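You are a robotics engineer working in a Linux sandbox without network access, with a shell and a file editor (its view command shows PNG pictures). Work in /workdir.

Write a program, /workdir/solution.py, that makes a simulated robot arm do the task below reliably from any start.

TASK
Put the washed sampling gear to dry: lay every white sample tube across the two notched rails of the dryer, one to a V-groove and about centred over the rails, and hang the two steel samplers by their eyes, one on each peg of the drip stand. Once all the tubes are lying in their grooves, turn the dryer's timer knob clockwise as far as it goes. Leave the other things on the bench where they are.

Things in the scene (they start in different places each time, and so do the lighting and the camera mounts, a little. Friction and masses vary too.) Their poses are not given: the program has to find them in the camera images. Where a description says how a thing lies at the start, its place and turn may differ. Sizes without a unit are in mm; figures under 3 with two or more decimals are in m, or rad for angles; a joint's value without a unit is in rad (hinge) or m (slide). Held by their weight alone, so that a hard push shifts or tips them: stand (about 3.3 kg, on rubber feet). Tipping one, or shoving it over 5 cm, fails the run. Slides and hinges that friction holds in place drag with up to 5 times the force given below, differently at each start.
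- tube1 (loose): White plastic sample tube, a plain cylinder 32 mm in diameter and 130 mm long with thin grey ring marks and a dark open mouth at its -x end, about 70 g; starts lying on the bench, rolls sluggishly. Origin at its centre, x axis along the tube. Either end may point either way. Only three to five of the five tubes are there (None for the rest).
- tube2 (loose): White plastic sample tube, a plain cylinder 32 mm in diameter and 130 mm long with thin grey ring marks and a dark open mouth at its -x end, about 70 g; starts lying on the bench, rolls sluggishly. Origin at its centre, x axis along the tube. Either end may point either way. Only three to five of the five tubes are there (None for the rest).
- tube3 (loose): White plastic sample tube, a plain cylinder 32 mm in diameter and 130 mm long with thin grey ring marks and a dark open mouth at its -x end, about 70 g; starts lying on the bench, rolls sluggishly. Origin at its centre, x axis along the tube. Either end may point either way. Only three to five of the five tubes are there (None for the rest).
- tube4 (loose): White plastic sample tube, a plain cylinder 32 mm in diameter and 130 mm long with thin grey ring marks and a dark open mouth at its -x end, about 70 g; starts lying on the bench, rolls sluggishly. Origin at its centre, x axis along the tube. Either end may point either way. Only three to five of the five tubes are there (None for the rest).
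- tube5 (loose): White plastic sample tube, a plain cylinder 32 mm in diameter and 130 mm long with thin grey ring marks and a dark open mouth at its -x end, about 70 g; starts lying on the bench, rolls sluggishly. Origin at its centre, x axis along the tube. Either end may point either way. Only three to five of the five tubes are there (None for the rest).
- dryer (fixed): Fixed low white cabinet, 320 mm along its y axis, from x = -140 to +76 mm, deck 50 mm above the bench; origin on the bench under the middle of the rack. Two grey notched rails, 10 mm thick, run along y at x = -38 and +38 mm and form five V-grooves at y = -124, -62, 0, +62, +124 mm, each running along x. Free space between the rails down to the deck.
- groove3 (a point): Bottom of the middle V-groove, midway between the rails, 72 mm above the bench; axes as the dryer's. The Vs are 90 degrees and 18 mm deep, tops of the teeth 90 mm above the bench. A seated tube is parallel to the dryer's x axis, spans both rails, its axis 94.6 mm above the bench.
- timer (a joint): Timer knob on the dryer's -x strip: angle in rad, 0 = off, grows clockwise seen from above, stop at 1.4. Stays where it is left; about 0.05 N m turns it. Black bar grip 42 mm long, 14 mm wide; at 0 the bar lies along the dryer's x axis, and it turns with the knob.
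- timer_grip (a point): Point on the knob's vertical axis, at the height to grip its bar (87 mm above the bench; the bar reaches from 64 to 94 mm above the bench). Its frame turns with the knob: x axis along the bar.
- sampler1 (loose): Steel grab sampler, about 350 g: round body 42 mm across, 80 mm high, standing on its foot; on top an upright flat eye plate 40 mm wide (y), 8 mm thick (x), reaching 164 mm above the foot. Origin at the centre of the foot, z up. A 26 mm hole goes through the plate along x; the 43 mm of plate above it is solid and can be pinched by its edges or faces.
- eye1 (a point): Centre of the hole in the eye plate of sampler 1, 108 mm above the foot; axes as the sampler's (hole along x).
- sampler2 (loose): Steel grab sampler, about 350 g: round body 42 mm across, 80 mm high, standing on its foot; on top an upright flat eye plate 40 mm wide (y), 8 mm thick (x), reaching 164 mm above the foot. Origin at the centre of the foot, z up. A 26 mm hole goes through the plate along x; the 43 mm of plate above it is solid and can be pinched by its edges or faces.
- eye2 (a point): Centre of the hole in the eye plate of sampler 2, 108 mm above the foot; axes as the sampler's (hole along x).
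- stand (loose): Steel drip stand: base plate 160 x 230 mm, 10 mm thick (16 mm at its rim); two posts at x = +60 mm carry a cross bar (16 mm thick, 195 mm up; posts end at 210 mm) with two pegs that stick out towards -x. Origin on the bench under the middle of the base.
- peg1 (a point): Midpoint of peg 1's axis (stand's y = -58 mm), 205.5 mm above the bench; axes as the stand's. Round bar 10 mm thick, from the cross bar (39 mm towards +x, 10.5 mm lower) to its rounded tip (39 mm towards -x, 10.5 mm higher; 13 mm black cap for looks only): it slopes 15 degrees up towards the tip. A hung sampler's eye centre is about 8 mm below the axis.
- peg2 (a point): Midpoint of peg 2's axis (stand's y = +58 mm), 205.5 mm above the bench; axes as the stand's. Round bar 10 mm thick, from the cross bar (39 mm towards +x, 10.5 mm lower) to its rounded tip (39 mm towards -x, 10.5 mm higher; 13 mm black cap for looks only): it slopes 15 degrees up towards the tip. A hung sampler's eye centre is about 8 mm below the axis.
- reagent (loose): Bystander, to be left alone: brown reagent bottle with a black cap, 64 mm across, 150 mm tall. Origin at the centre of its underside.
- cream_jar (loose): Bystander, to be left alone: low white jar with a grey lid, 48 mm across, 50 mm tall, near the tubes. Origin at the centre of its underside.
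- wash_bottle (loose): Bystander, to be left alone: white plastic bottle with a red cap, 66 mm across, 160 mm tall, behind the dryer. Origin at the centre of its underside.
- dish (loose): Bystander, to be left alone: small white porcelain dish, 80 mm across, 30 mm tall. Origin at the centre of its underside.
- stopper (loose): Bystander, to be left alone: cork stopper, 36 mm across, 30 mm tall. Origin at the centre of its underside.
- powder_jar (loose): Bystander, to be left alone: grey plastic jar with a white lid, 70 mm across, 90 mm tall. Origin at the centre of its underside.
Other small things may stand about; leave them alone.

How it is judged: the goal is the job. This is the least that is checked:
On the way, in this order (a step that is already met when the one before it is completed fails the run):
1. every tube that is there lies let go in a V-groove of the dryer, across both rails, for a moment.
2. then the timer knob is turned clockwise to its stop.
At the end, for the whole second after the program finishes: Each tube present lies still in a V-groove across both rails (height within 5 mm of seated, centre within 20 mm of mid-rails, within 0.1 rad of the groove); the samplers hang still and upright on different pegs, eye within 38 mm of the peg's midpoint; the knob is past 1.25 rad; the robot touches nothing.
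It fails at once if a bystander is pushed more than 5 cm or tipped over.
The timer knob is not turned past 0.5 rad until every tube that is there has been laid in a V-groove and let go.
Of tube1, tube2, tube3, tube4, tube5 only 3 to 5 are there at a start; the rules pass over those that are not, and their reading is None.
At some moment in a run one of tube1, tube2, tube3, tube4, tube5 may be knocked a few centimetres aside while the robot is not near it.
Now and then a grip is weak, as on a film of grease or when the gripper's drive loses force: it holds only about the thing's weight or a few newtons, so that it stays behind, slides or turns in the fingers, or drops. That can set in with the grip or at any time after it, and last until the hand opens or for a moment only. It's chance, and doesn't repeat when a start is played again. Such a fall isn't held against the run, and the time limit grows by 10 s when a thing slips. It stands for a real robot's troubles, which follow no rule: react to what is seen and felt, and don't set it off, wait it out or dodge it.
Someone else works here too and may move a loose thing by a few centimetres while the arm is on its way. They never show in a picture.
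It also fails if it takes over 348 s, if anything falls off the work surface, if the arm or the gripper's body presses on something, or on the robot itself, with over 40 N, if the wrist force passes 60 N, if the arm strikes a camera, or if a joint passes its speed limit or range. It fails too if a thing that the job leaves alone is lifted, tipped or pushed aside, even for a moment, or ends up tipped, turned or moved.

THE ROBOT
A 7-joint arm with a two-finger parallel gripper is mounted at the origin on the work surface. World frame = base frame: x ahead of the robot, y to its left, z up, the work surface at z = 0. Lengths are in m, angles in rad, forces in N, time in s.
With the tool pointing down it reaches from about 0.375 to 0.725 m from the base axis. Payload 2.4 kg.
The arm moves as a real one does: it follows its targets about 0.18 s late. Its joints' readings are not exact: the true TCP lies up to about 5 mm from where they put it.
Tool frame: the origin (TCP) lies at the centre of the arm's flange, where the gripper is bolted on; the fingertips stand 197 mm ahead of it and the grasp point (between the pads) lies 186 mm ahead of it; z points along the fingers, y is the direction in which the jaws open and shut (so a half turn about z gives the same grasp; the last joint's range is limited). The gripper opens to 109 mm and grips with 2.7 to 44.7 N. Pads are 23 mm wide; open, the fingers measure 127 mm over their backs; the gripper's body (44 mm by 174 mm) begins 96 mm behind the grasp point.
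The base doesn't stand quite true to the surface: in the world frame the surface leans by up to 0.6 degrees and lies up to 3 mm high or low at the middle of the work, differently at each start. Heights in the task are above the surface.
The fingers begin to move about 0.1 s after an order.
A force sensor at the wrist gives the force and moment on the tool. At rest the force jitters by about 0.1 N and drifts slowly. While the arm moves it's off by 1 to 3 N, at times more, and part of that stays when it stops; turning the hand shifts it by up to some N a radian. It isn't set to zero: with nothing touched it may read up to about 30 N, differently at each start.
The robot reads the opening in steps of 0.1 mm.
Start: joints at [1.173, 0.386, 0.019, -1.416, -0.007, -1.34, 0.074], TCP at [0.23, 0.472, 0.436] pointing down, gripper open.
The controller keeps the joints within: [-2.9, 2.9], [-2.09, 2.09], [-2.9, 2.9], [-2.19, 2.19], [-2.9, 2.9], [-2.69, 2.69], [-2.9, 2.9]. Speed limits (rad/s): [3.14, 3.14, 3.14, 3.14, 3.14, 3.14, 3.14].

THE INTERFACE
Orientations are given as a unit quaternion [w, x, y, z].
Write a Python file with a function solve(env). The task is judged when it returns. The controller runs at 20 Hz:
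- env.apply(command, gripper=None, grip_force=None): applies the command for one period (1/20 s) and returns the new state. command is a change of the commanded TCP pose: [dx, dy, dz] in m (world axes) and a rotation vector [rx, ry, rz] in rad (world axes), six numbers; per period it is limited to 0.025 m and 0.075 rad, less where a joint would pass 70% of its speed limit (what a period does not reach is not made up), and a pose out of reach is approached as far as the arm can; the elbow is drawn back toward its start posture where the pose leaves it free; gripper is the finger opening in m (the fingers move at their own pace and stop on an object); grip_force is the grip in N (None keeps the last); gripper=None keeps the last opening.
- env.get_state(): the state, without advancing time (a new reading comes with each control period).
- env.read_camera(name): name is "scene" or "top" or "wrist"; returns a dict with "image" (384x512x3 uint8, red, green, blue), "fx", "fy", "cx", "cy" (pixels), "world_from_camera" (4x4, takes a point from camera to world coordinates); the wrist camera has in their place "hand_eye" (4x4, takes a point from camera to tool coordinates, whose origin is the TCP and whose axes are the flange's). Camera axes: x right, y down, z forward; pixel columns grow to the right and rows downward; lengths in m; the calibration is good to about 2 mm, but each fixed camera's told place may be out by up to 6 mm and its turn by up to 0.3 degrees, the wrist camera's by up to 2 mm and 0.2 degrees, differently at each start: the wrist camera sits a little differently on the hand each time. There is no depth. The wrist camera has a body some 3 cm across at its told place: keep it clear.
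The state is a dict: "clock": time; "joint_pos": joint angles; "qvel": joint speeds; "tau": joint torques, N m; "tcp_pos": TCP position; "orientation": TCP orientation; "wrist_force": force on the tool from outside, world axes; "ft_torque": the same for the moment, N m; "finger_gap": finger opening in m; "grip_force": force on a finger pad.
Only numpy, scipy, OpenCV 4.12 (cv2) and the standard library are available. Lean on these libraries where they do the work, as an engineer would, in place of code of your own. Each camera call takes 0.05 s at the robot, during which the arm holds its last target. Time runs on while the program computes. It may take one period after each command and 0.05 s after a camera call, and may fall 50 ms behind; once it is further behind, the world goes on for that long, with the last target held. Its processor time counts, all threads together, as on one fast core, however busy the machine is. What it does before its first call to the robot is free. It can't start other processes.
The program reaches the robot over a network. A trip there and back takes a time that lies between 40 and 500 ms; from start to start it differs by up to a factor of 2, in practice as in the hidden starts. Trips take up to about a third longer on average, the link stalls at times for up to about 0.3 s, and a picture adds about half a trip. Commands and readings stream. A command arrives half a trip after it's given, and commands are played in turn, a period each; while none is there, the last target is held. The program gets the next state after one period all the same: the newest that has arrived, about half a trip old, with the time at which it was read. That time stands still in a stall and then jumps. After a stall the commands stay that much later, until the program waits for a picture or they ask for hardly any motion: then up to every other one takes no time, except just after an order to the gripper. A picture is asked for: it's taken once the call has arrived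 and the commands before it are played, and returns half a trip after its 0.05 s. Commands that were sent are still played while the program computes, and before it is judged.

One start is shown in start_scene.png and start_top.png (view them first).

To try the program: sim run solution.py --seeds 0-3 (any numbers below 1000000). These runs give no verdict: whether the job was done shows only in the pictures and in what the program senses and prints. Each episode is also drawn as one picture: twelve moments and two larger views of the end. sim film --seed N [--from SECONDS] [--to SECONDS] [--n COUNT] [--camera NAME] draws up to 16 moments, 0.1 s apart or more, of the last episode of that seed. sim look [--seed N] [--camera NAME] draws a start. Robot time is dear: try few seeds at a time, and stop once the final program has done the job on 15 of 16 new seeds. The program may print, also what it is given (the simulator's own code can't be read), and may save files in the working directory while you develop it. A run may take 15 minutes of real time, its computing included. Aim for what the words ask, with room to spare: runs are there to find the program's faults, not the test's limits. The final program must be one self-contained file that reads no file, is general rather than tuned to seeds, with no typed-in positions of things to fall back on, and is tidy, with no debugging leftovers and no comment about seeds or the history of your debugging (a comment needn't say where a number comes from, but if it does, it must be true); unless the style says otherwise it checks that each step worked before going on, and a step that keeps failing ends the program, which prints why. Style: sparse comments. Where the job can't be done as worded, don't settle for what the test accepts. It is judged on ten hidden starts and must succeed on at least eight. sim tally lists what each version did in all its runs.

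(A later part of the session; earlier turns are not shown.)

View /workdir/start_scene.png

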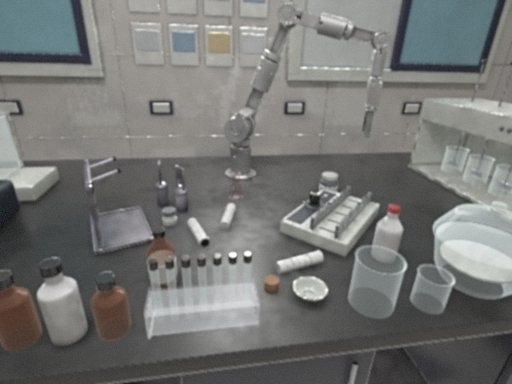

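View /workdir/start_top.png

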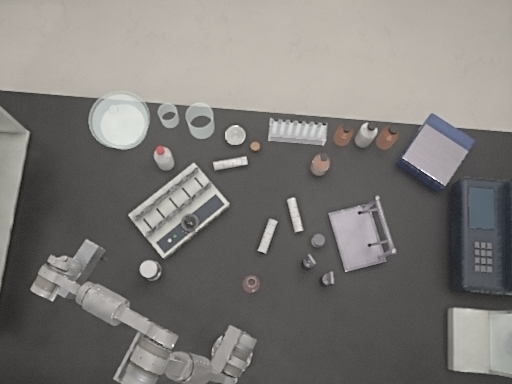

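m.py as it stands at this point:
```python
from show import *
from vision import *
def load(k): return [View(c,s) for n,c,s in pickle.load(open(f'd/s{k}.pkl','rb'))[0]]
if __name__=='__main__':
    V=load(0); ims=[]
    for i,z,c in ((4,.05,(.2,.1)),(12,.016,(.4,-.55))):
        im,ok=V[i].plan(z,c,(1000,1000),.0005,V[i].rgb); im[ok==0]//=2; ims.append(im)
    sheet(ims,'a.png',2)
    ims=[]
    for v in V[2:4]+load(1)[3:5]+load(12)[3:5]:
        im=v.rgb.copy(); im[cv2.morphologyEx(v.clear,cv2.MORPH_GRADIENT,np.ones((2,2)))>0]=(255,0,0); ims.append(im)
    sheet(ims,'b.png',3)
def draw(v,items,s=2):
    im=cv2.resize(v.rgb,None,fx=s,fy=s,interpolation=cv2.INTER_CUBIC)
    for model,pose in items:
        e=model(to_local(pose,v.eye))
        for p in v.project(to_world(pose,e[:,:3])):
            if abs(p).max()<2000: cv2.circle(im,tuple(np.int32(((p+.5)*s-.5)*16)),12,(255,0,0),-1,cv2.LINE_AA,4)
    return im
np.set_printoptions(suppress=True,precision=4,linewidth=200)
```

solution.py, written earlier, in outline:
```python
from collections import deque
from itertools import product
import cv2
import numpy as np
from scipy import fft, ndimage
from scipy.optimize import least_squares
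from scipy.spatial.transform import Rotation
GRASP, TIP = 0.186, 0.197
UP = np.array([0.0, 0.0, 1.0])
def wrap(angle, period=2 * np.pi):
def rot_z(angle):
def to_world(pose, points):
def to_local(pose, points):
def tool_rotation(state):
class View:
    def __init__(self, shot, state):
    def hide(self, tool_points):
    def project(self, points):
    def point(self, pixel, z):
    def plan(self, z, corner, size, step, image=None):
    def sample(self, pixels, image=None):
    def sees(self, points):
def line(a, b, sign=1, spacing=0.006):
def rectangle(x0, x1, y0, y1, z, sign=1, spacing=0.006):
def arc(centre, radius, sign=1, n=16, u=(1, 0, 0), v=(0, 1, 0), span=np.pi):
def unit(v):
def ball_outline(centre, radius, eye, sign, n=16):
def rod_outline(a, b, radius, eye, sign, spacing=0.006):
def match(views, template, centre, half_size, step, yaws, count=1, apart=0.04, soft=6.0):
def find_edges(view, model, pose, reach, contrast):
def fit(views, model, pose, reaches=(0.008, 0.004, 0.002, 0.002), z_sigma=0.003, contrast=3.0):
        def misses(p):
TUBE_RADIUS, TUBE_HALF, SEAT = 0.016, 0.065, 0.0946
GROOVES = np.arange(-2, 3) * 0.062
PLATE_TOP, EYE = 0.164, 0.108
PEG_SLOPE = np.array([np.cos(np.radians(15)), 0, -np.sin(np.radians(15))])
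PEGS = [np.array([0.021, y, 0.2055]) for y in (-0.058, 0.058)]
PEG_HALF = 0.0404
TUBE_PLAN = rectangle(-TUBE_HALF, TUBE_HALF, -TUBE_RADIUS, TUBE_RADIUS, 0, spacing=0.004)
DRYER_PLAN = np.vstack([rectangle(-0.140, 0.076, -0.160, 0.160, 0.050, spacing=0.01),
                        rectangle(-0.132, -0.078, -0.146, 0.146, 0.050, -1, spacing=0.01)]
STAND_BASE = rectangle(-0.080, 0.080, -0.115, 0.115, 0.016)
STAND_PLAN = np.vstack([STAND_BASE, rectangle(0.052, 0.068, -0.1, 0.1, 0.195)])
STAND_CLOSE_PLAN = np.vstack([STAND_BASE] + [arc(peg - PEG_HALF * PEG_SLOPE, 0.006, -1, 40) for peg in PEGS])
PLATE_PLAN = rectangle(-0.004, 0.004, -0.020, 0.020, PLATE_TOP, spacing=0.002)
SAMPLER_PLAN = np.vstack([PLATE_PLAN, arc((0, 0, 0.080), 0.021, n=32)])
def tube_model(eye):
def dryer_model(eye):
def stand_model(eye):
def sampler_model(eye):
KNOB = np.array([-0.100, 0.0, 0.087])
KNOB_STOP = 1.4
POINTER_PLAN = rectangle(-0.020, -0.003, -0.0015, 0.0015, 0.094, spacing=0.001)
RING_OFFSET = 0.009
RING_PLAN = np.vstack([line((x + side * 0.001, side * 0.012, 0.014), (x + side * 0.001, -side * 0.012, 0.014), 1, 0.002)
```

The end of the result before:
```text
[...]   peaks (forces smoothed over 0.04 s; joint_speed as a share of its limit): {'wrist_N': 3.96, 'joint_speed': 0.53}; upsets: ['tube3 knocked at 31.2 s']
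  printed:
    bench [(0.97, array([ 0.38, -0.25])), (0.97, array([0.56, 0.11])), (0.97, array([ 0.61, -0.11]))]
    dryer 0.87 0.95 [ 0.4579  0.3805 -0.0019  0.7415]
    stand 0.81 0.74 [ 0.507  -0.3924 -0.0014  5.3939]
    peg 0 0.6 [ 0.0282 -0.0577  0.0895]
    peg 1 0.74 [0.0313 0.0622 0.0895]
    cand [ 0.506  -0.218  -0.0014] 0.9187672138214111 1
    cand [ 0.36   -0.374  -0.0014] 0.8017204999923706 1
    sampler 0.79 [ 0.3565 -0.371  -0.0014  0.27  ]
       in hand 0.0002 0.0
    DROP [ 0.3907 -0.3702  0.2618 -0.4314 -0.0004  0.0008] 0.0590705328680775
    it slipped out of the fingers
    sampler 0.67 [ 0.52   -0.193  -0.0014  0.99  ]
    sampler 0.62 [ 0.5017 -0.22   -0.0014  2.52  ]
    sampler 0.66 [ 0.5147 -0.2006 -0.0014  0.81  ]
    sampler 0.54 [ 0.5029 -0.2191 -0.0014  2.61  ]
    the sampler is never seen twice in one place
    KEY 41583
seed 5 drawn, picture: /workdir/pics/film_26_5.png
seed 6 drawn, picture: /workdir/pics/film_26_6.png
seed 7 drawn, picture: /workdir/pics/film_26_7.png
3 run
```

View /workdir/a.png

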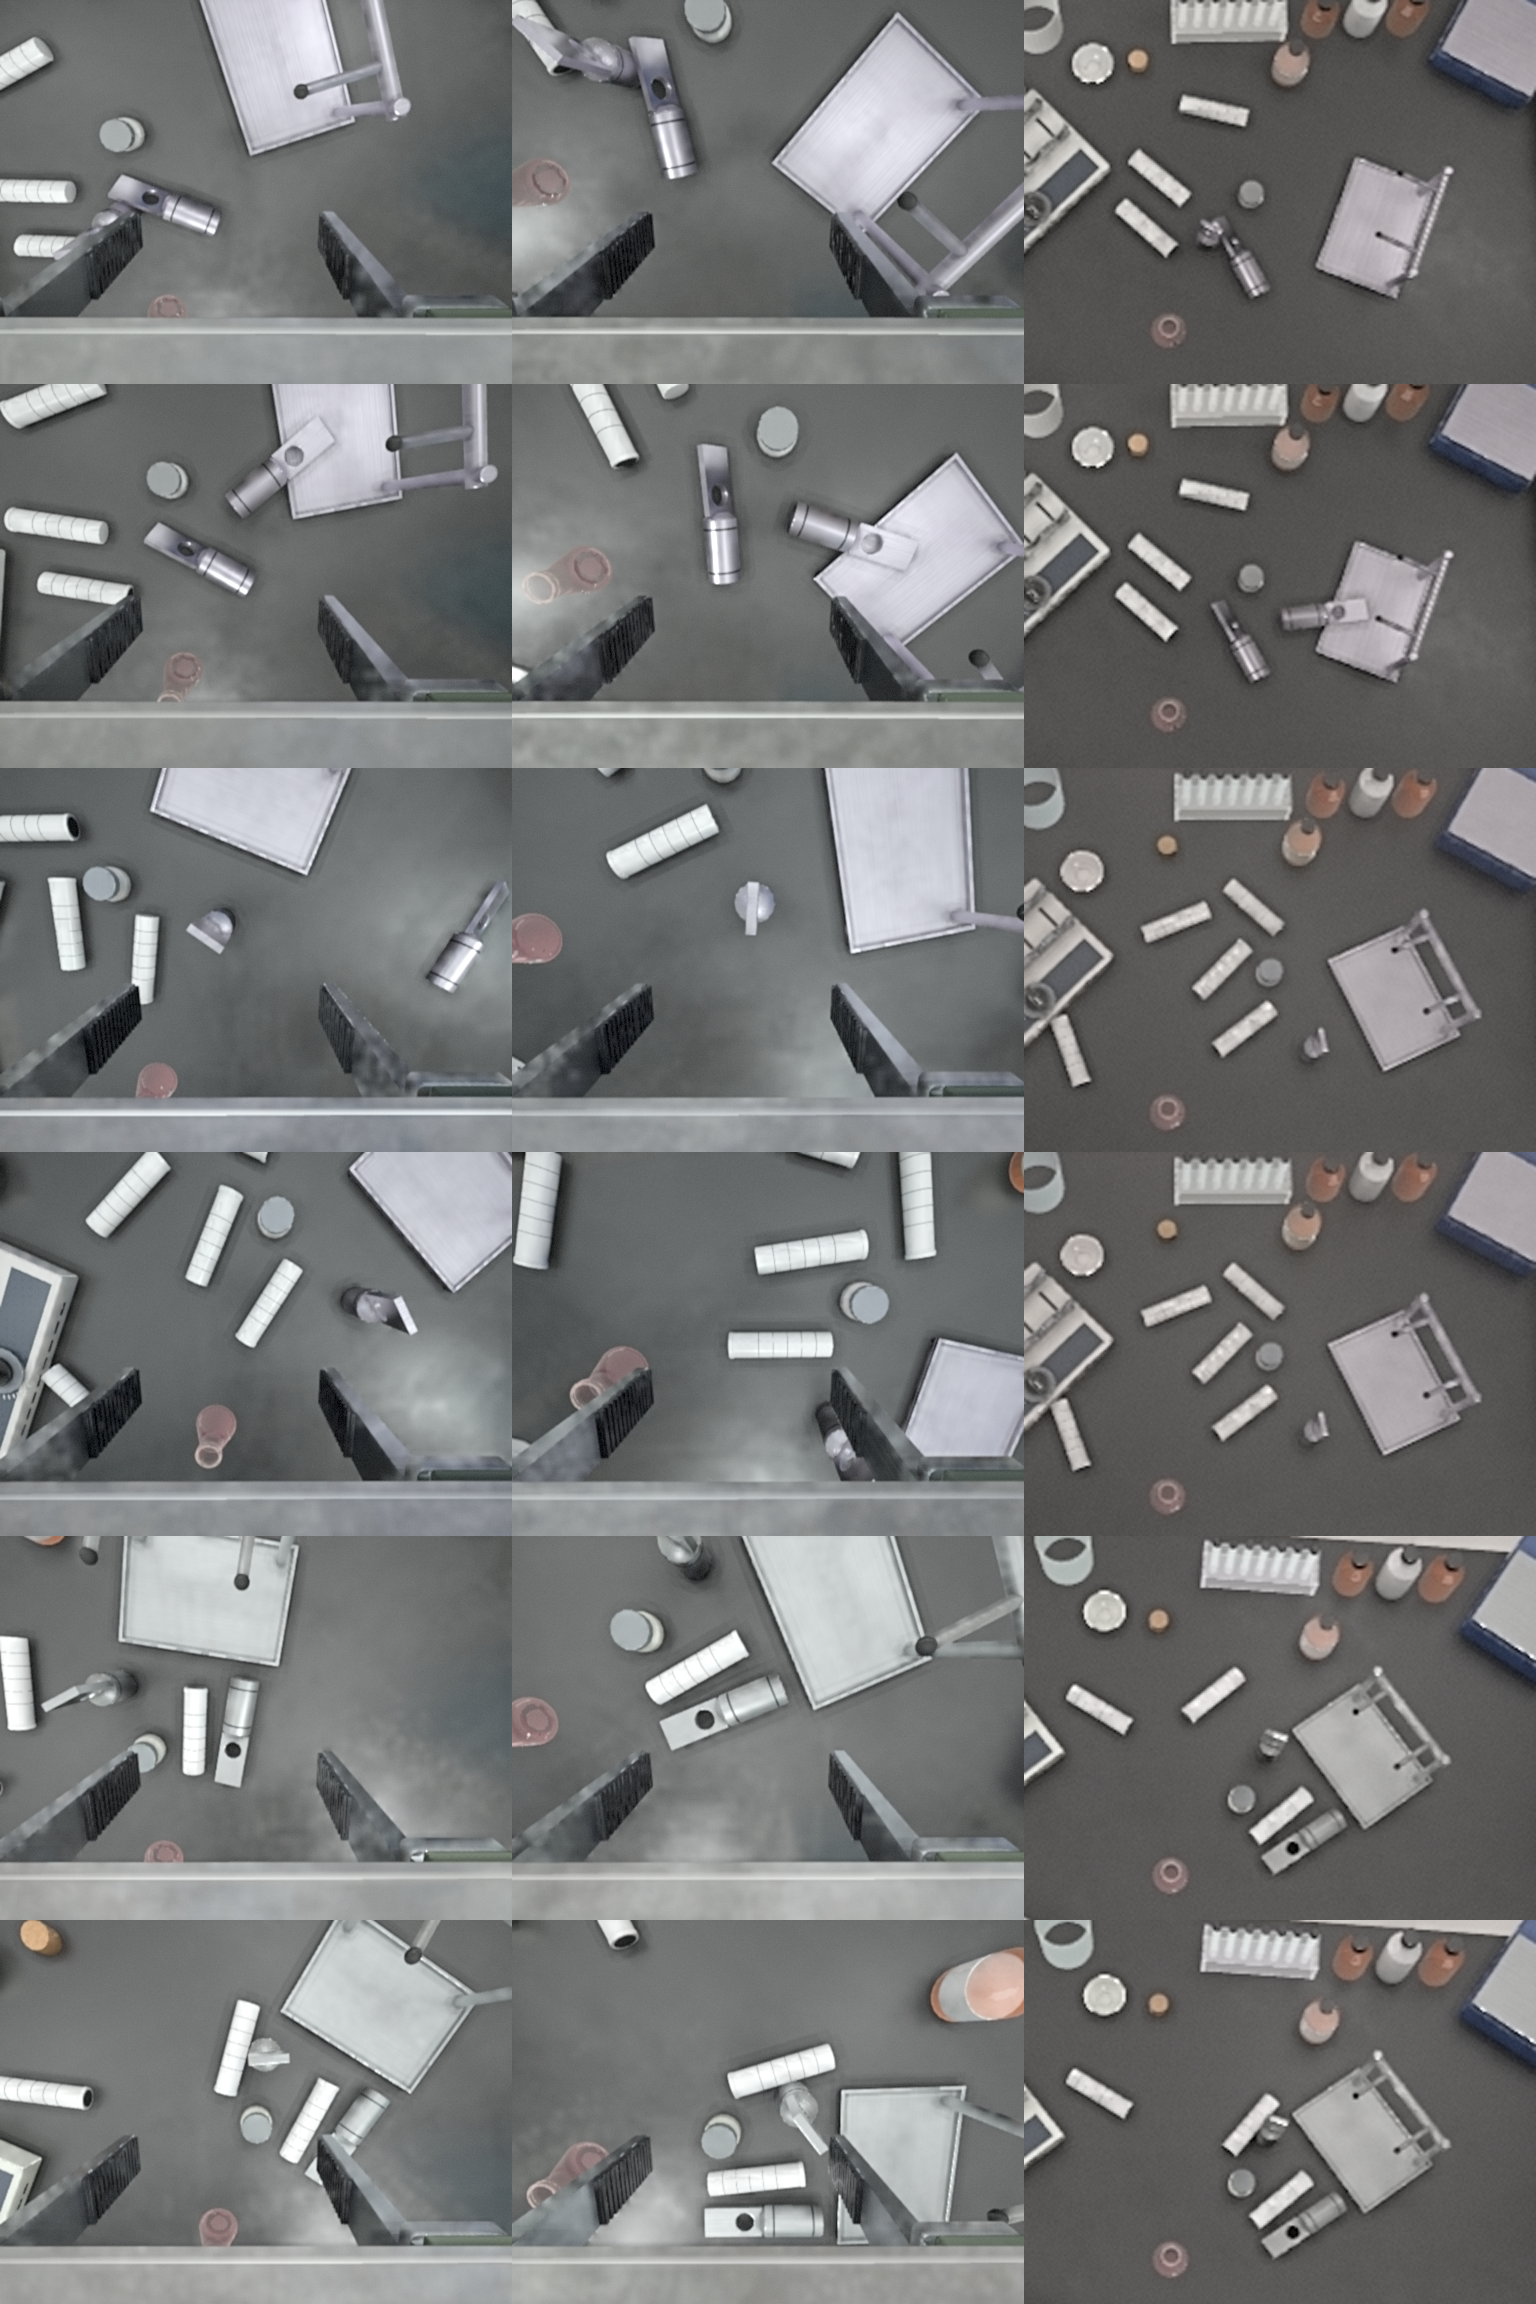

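```bash
cd /workdir; cat > t11.py <<'E'
from m import *
from solution import *
def ring(x): return np.vstack([line((x+s*.0013,s*.013,.018),(x+s*.0013,-s*.013,.018),1,.0015) for s in(-1,1)])
T=np.vstack([ring(-.038),ring(.016),line((-.05,.014,.018),(-.05,-.014,.018),1,.0015)])
ims=[]
for k in (5,6,7):
    p=pickle.load(open(f'd/sr{k}.pkl','rb'))[0]
    for i in [i for i,x in enumerate(p) if x[0]=='top'][1:]:
        for j in (i-2,i-1):
            v=View(*p[j][1:]); c=v.point((256,150),.02)
            r=match([v],T,c,.25,.0013,turns(2*np.pi,.07),3,.04,4)
            print(k,j,[round(s,2) for s,_ in r],r[0][1])
            x,y=np.meshgrid(np.arange(-.07,.13,.0005),np.arange(-.035,.035,.0005))
            px=v.project(to_world(r[0][1],np.dstack([x,y,np.sqrt(np.maximum(0,.021**2-y*y))]))).astype(np.float32)
            ims.append(cv2.remap(v.rgb,px[...,0],px[...,1],cv2.INTER_CUBIC))
sheet(ims,'a.png',2,2)
E
python3 t11.py
```

View /workdir/a.png

```text
5 7 [0.87, 0.62, 0.59] [ 0.3702 -0.205   0.02    0.49  ]
5 8 [0.88, 0.55, 0.54] [ 0.3687 -0.2011  0.02    0.49  ]
5 13 [0.88, 0.85, 0.55] [ 0.4304 -0.3193  0.02    4.83  ]
5 14 [0.86, 0.81, 0.57] [ 0.4337 -0.3161  0.02    4.83  ]
6 8 [0.88, 0.65, 0.56] [ 0.0943 -0.5249  0.02    5.11  ]
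6 9 [0.56, 0.52, 0.49] [ 0.4238 -0.2178  0.02    5.39  ]
6 15 [0.6, 0.58, 0.55] [ 0.3467 -0.4065  0.02    5.11  ]
6 16 [0.55, 0.52, 0.51] [ 0.4989 -0.132   0.02    2.38  ]
7 7 [0.87, 0.74, 0.54] [ 0.3603 -0.3099  0.02    2.17  ]
7 8 [0.93, 0.8, 0.54] [ 0.3573 -0.3096  0.02    2.17  ]
7 14 [0.91, 0.52, 0.48] [ 0.3564 -0.3105  0.02    2.24  ]
7 15 [0.93, 0.71, 0.52] [ 0.3569 -0.3094  0.02    2.24  ]
```

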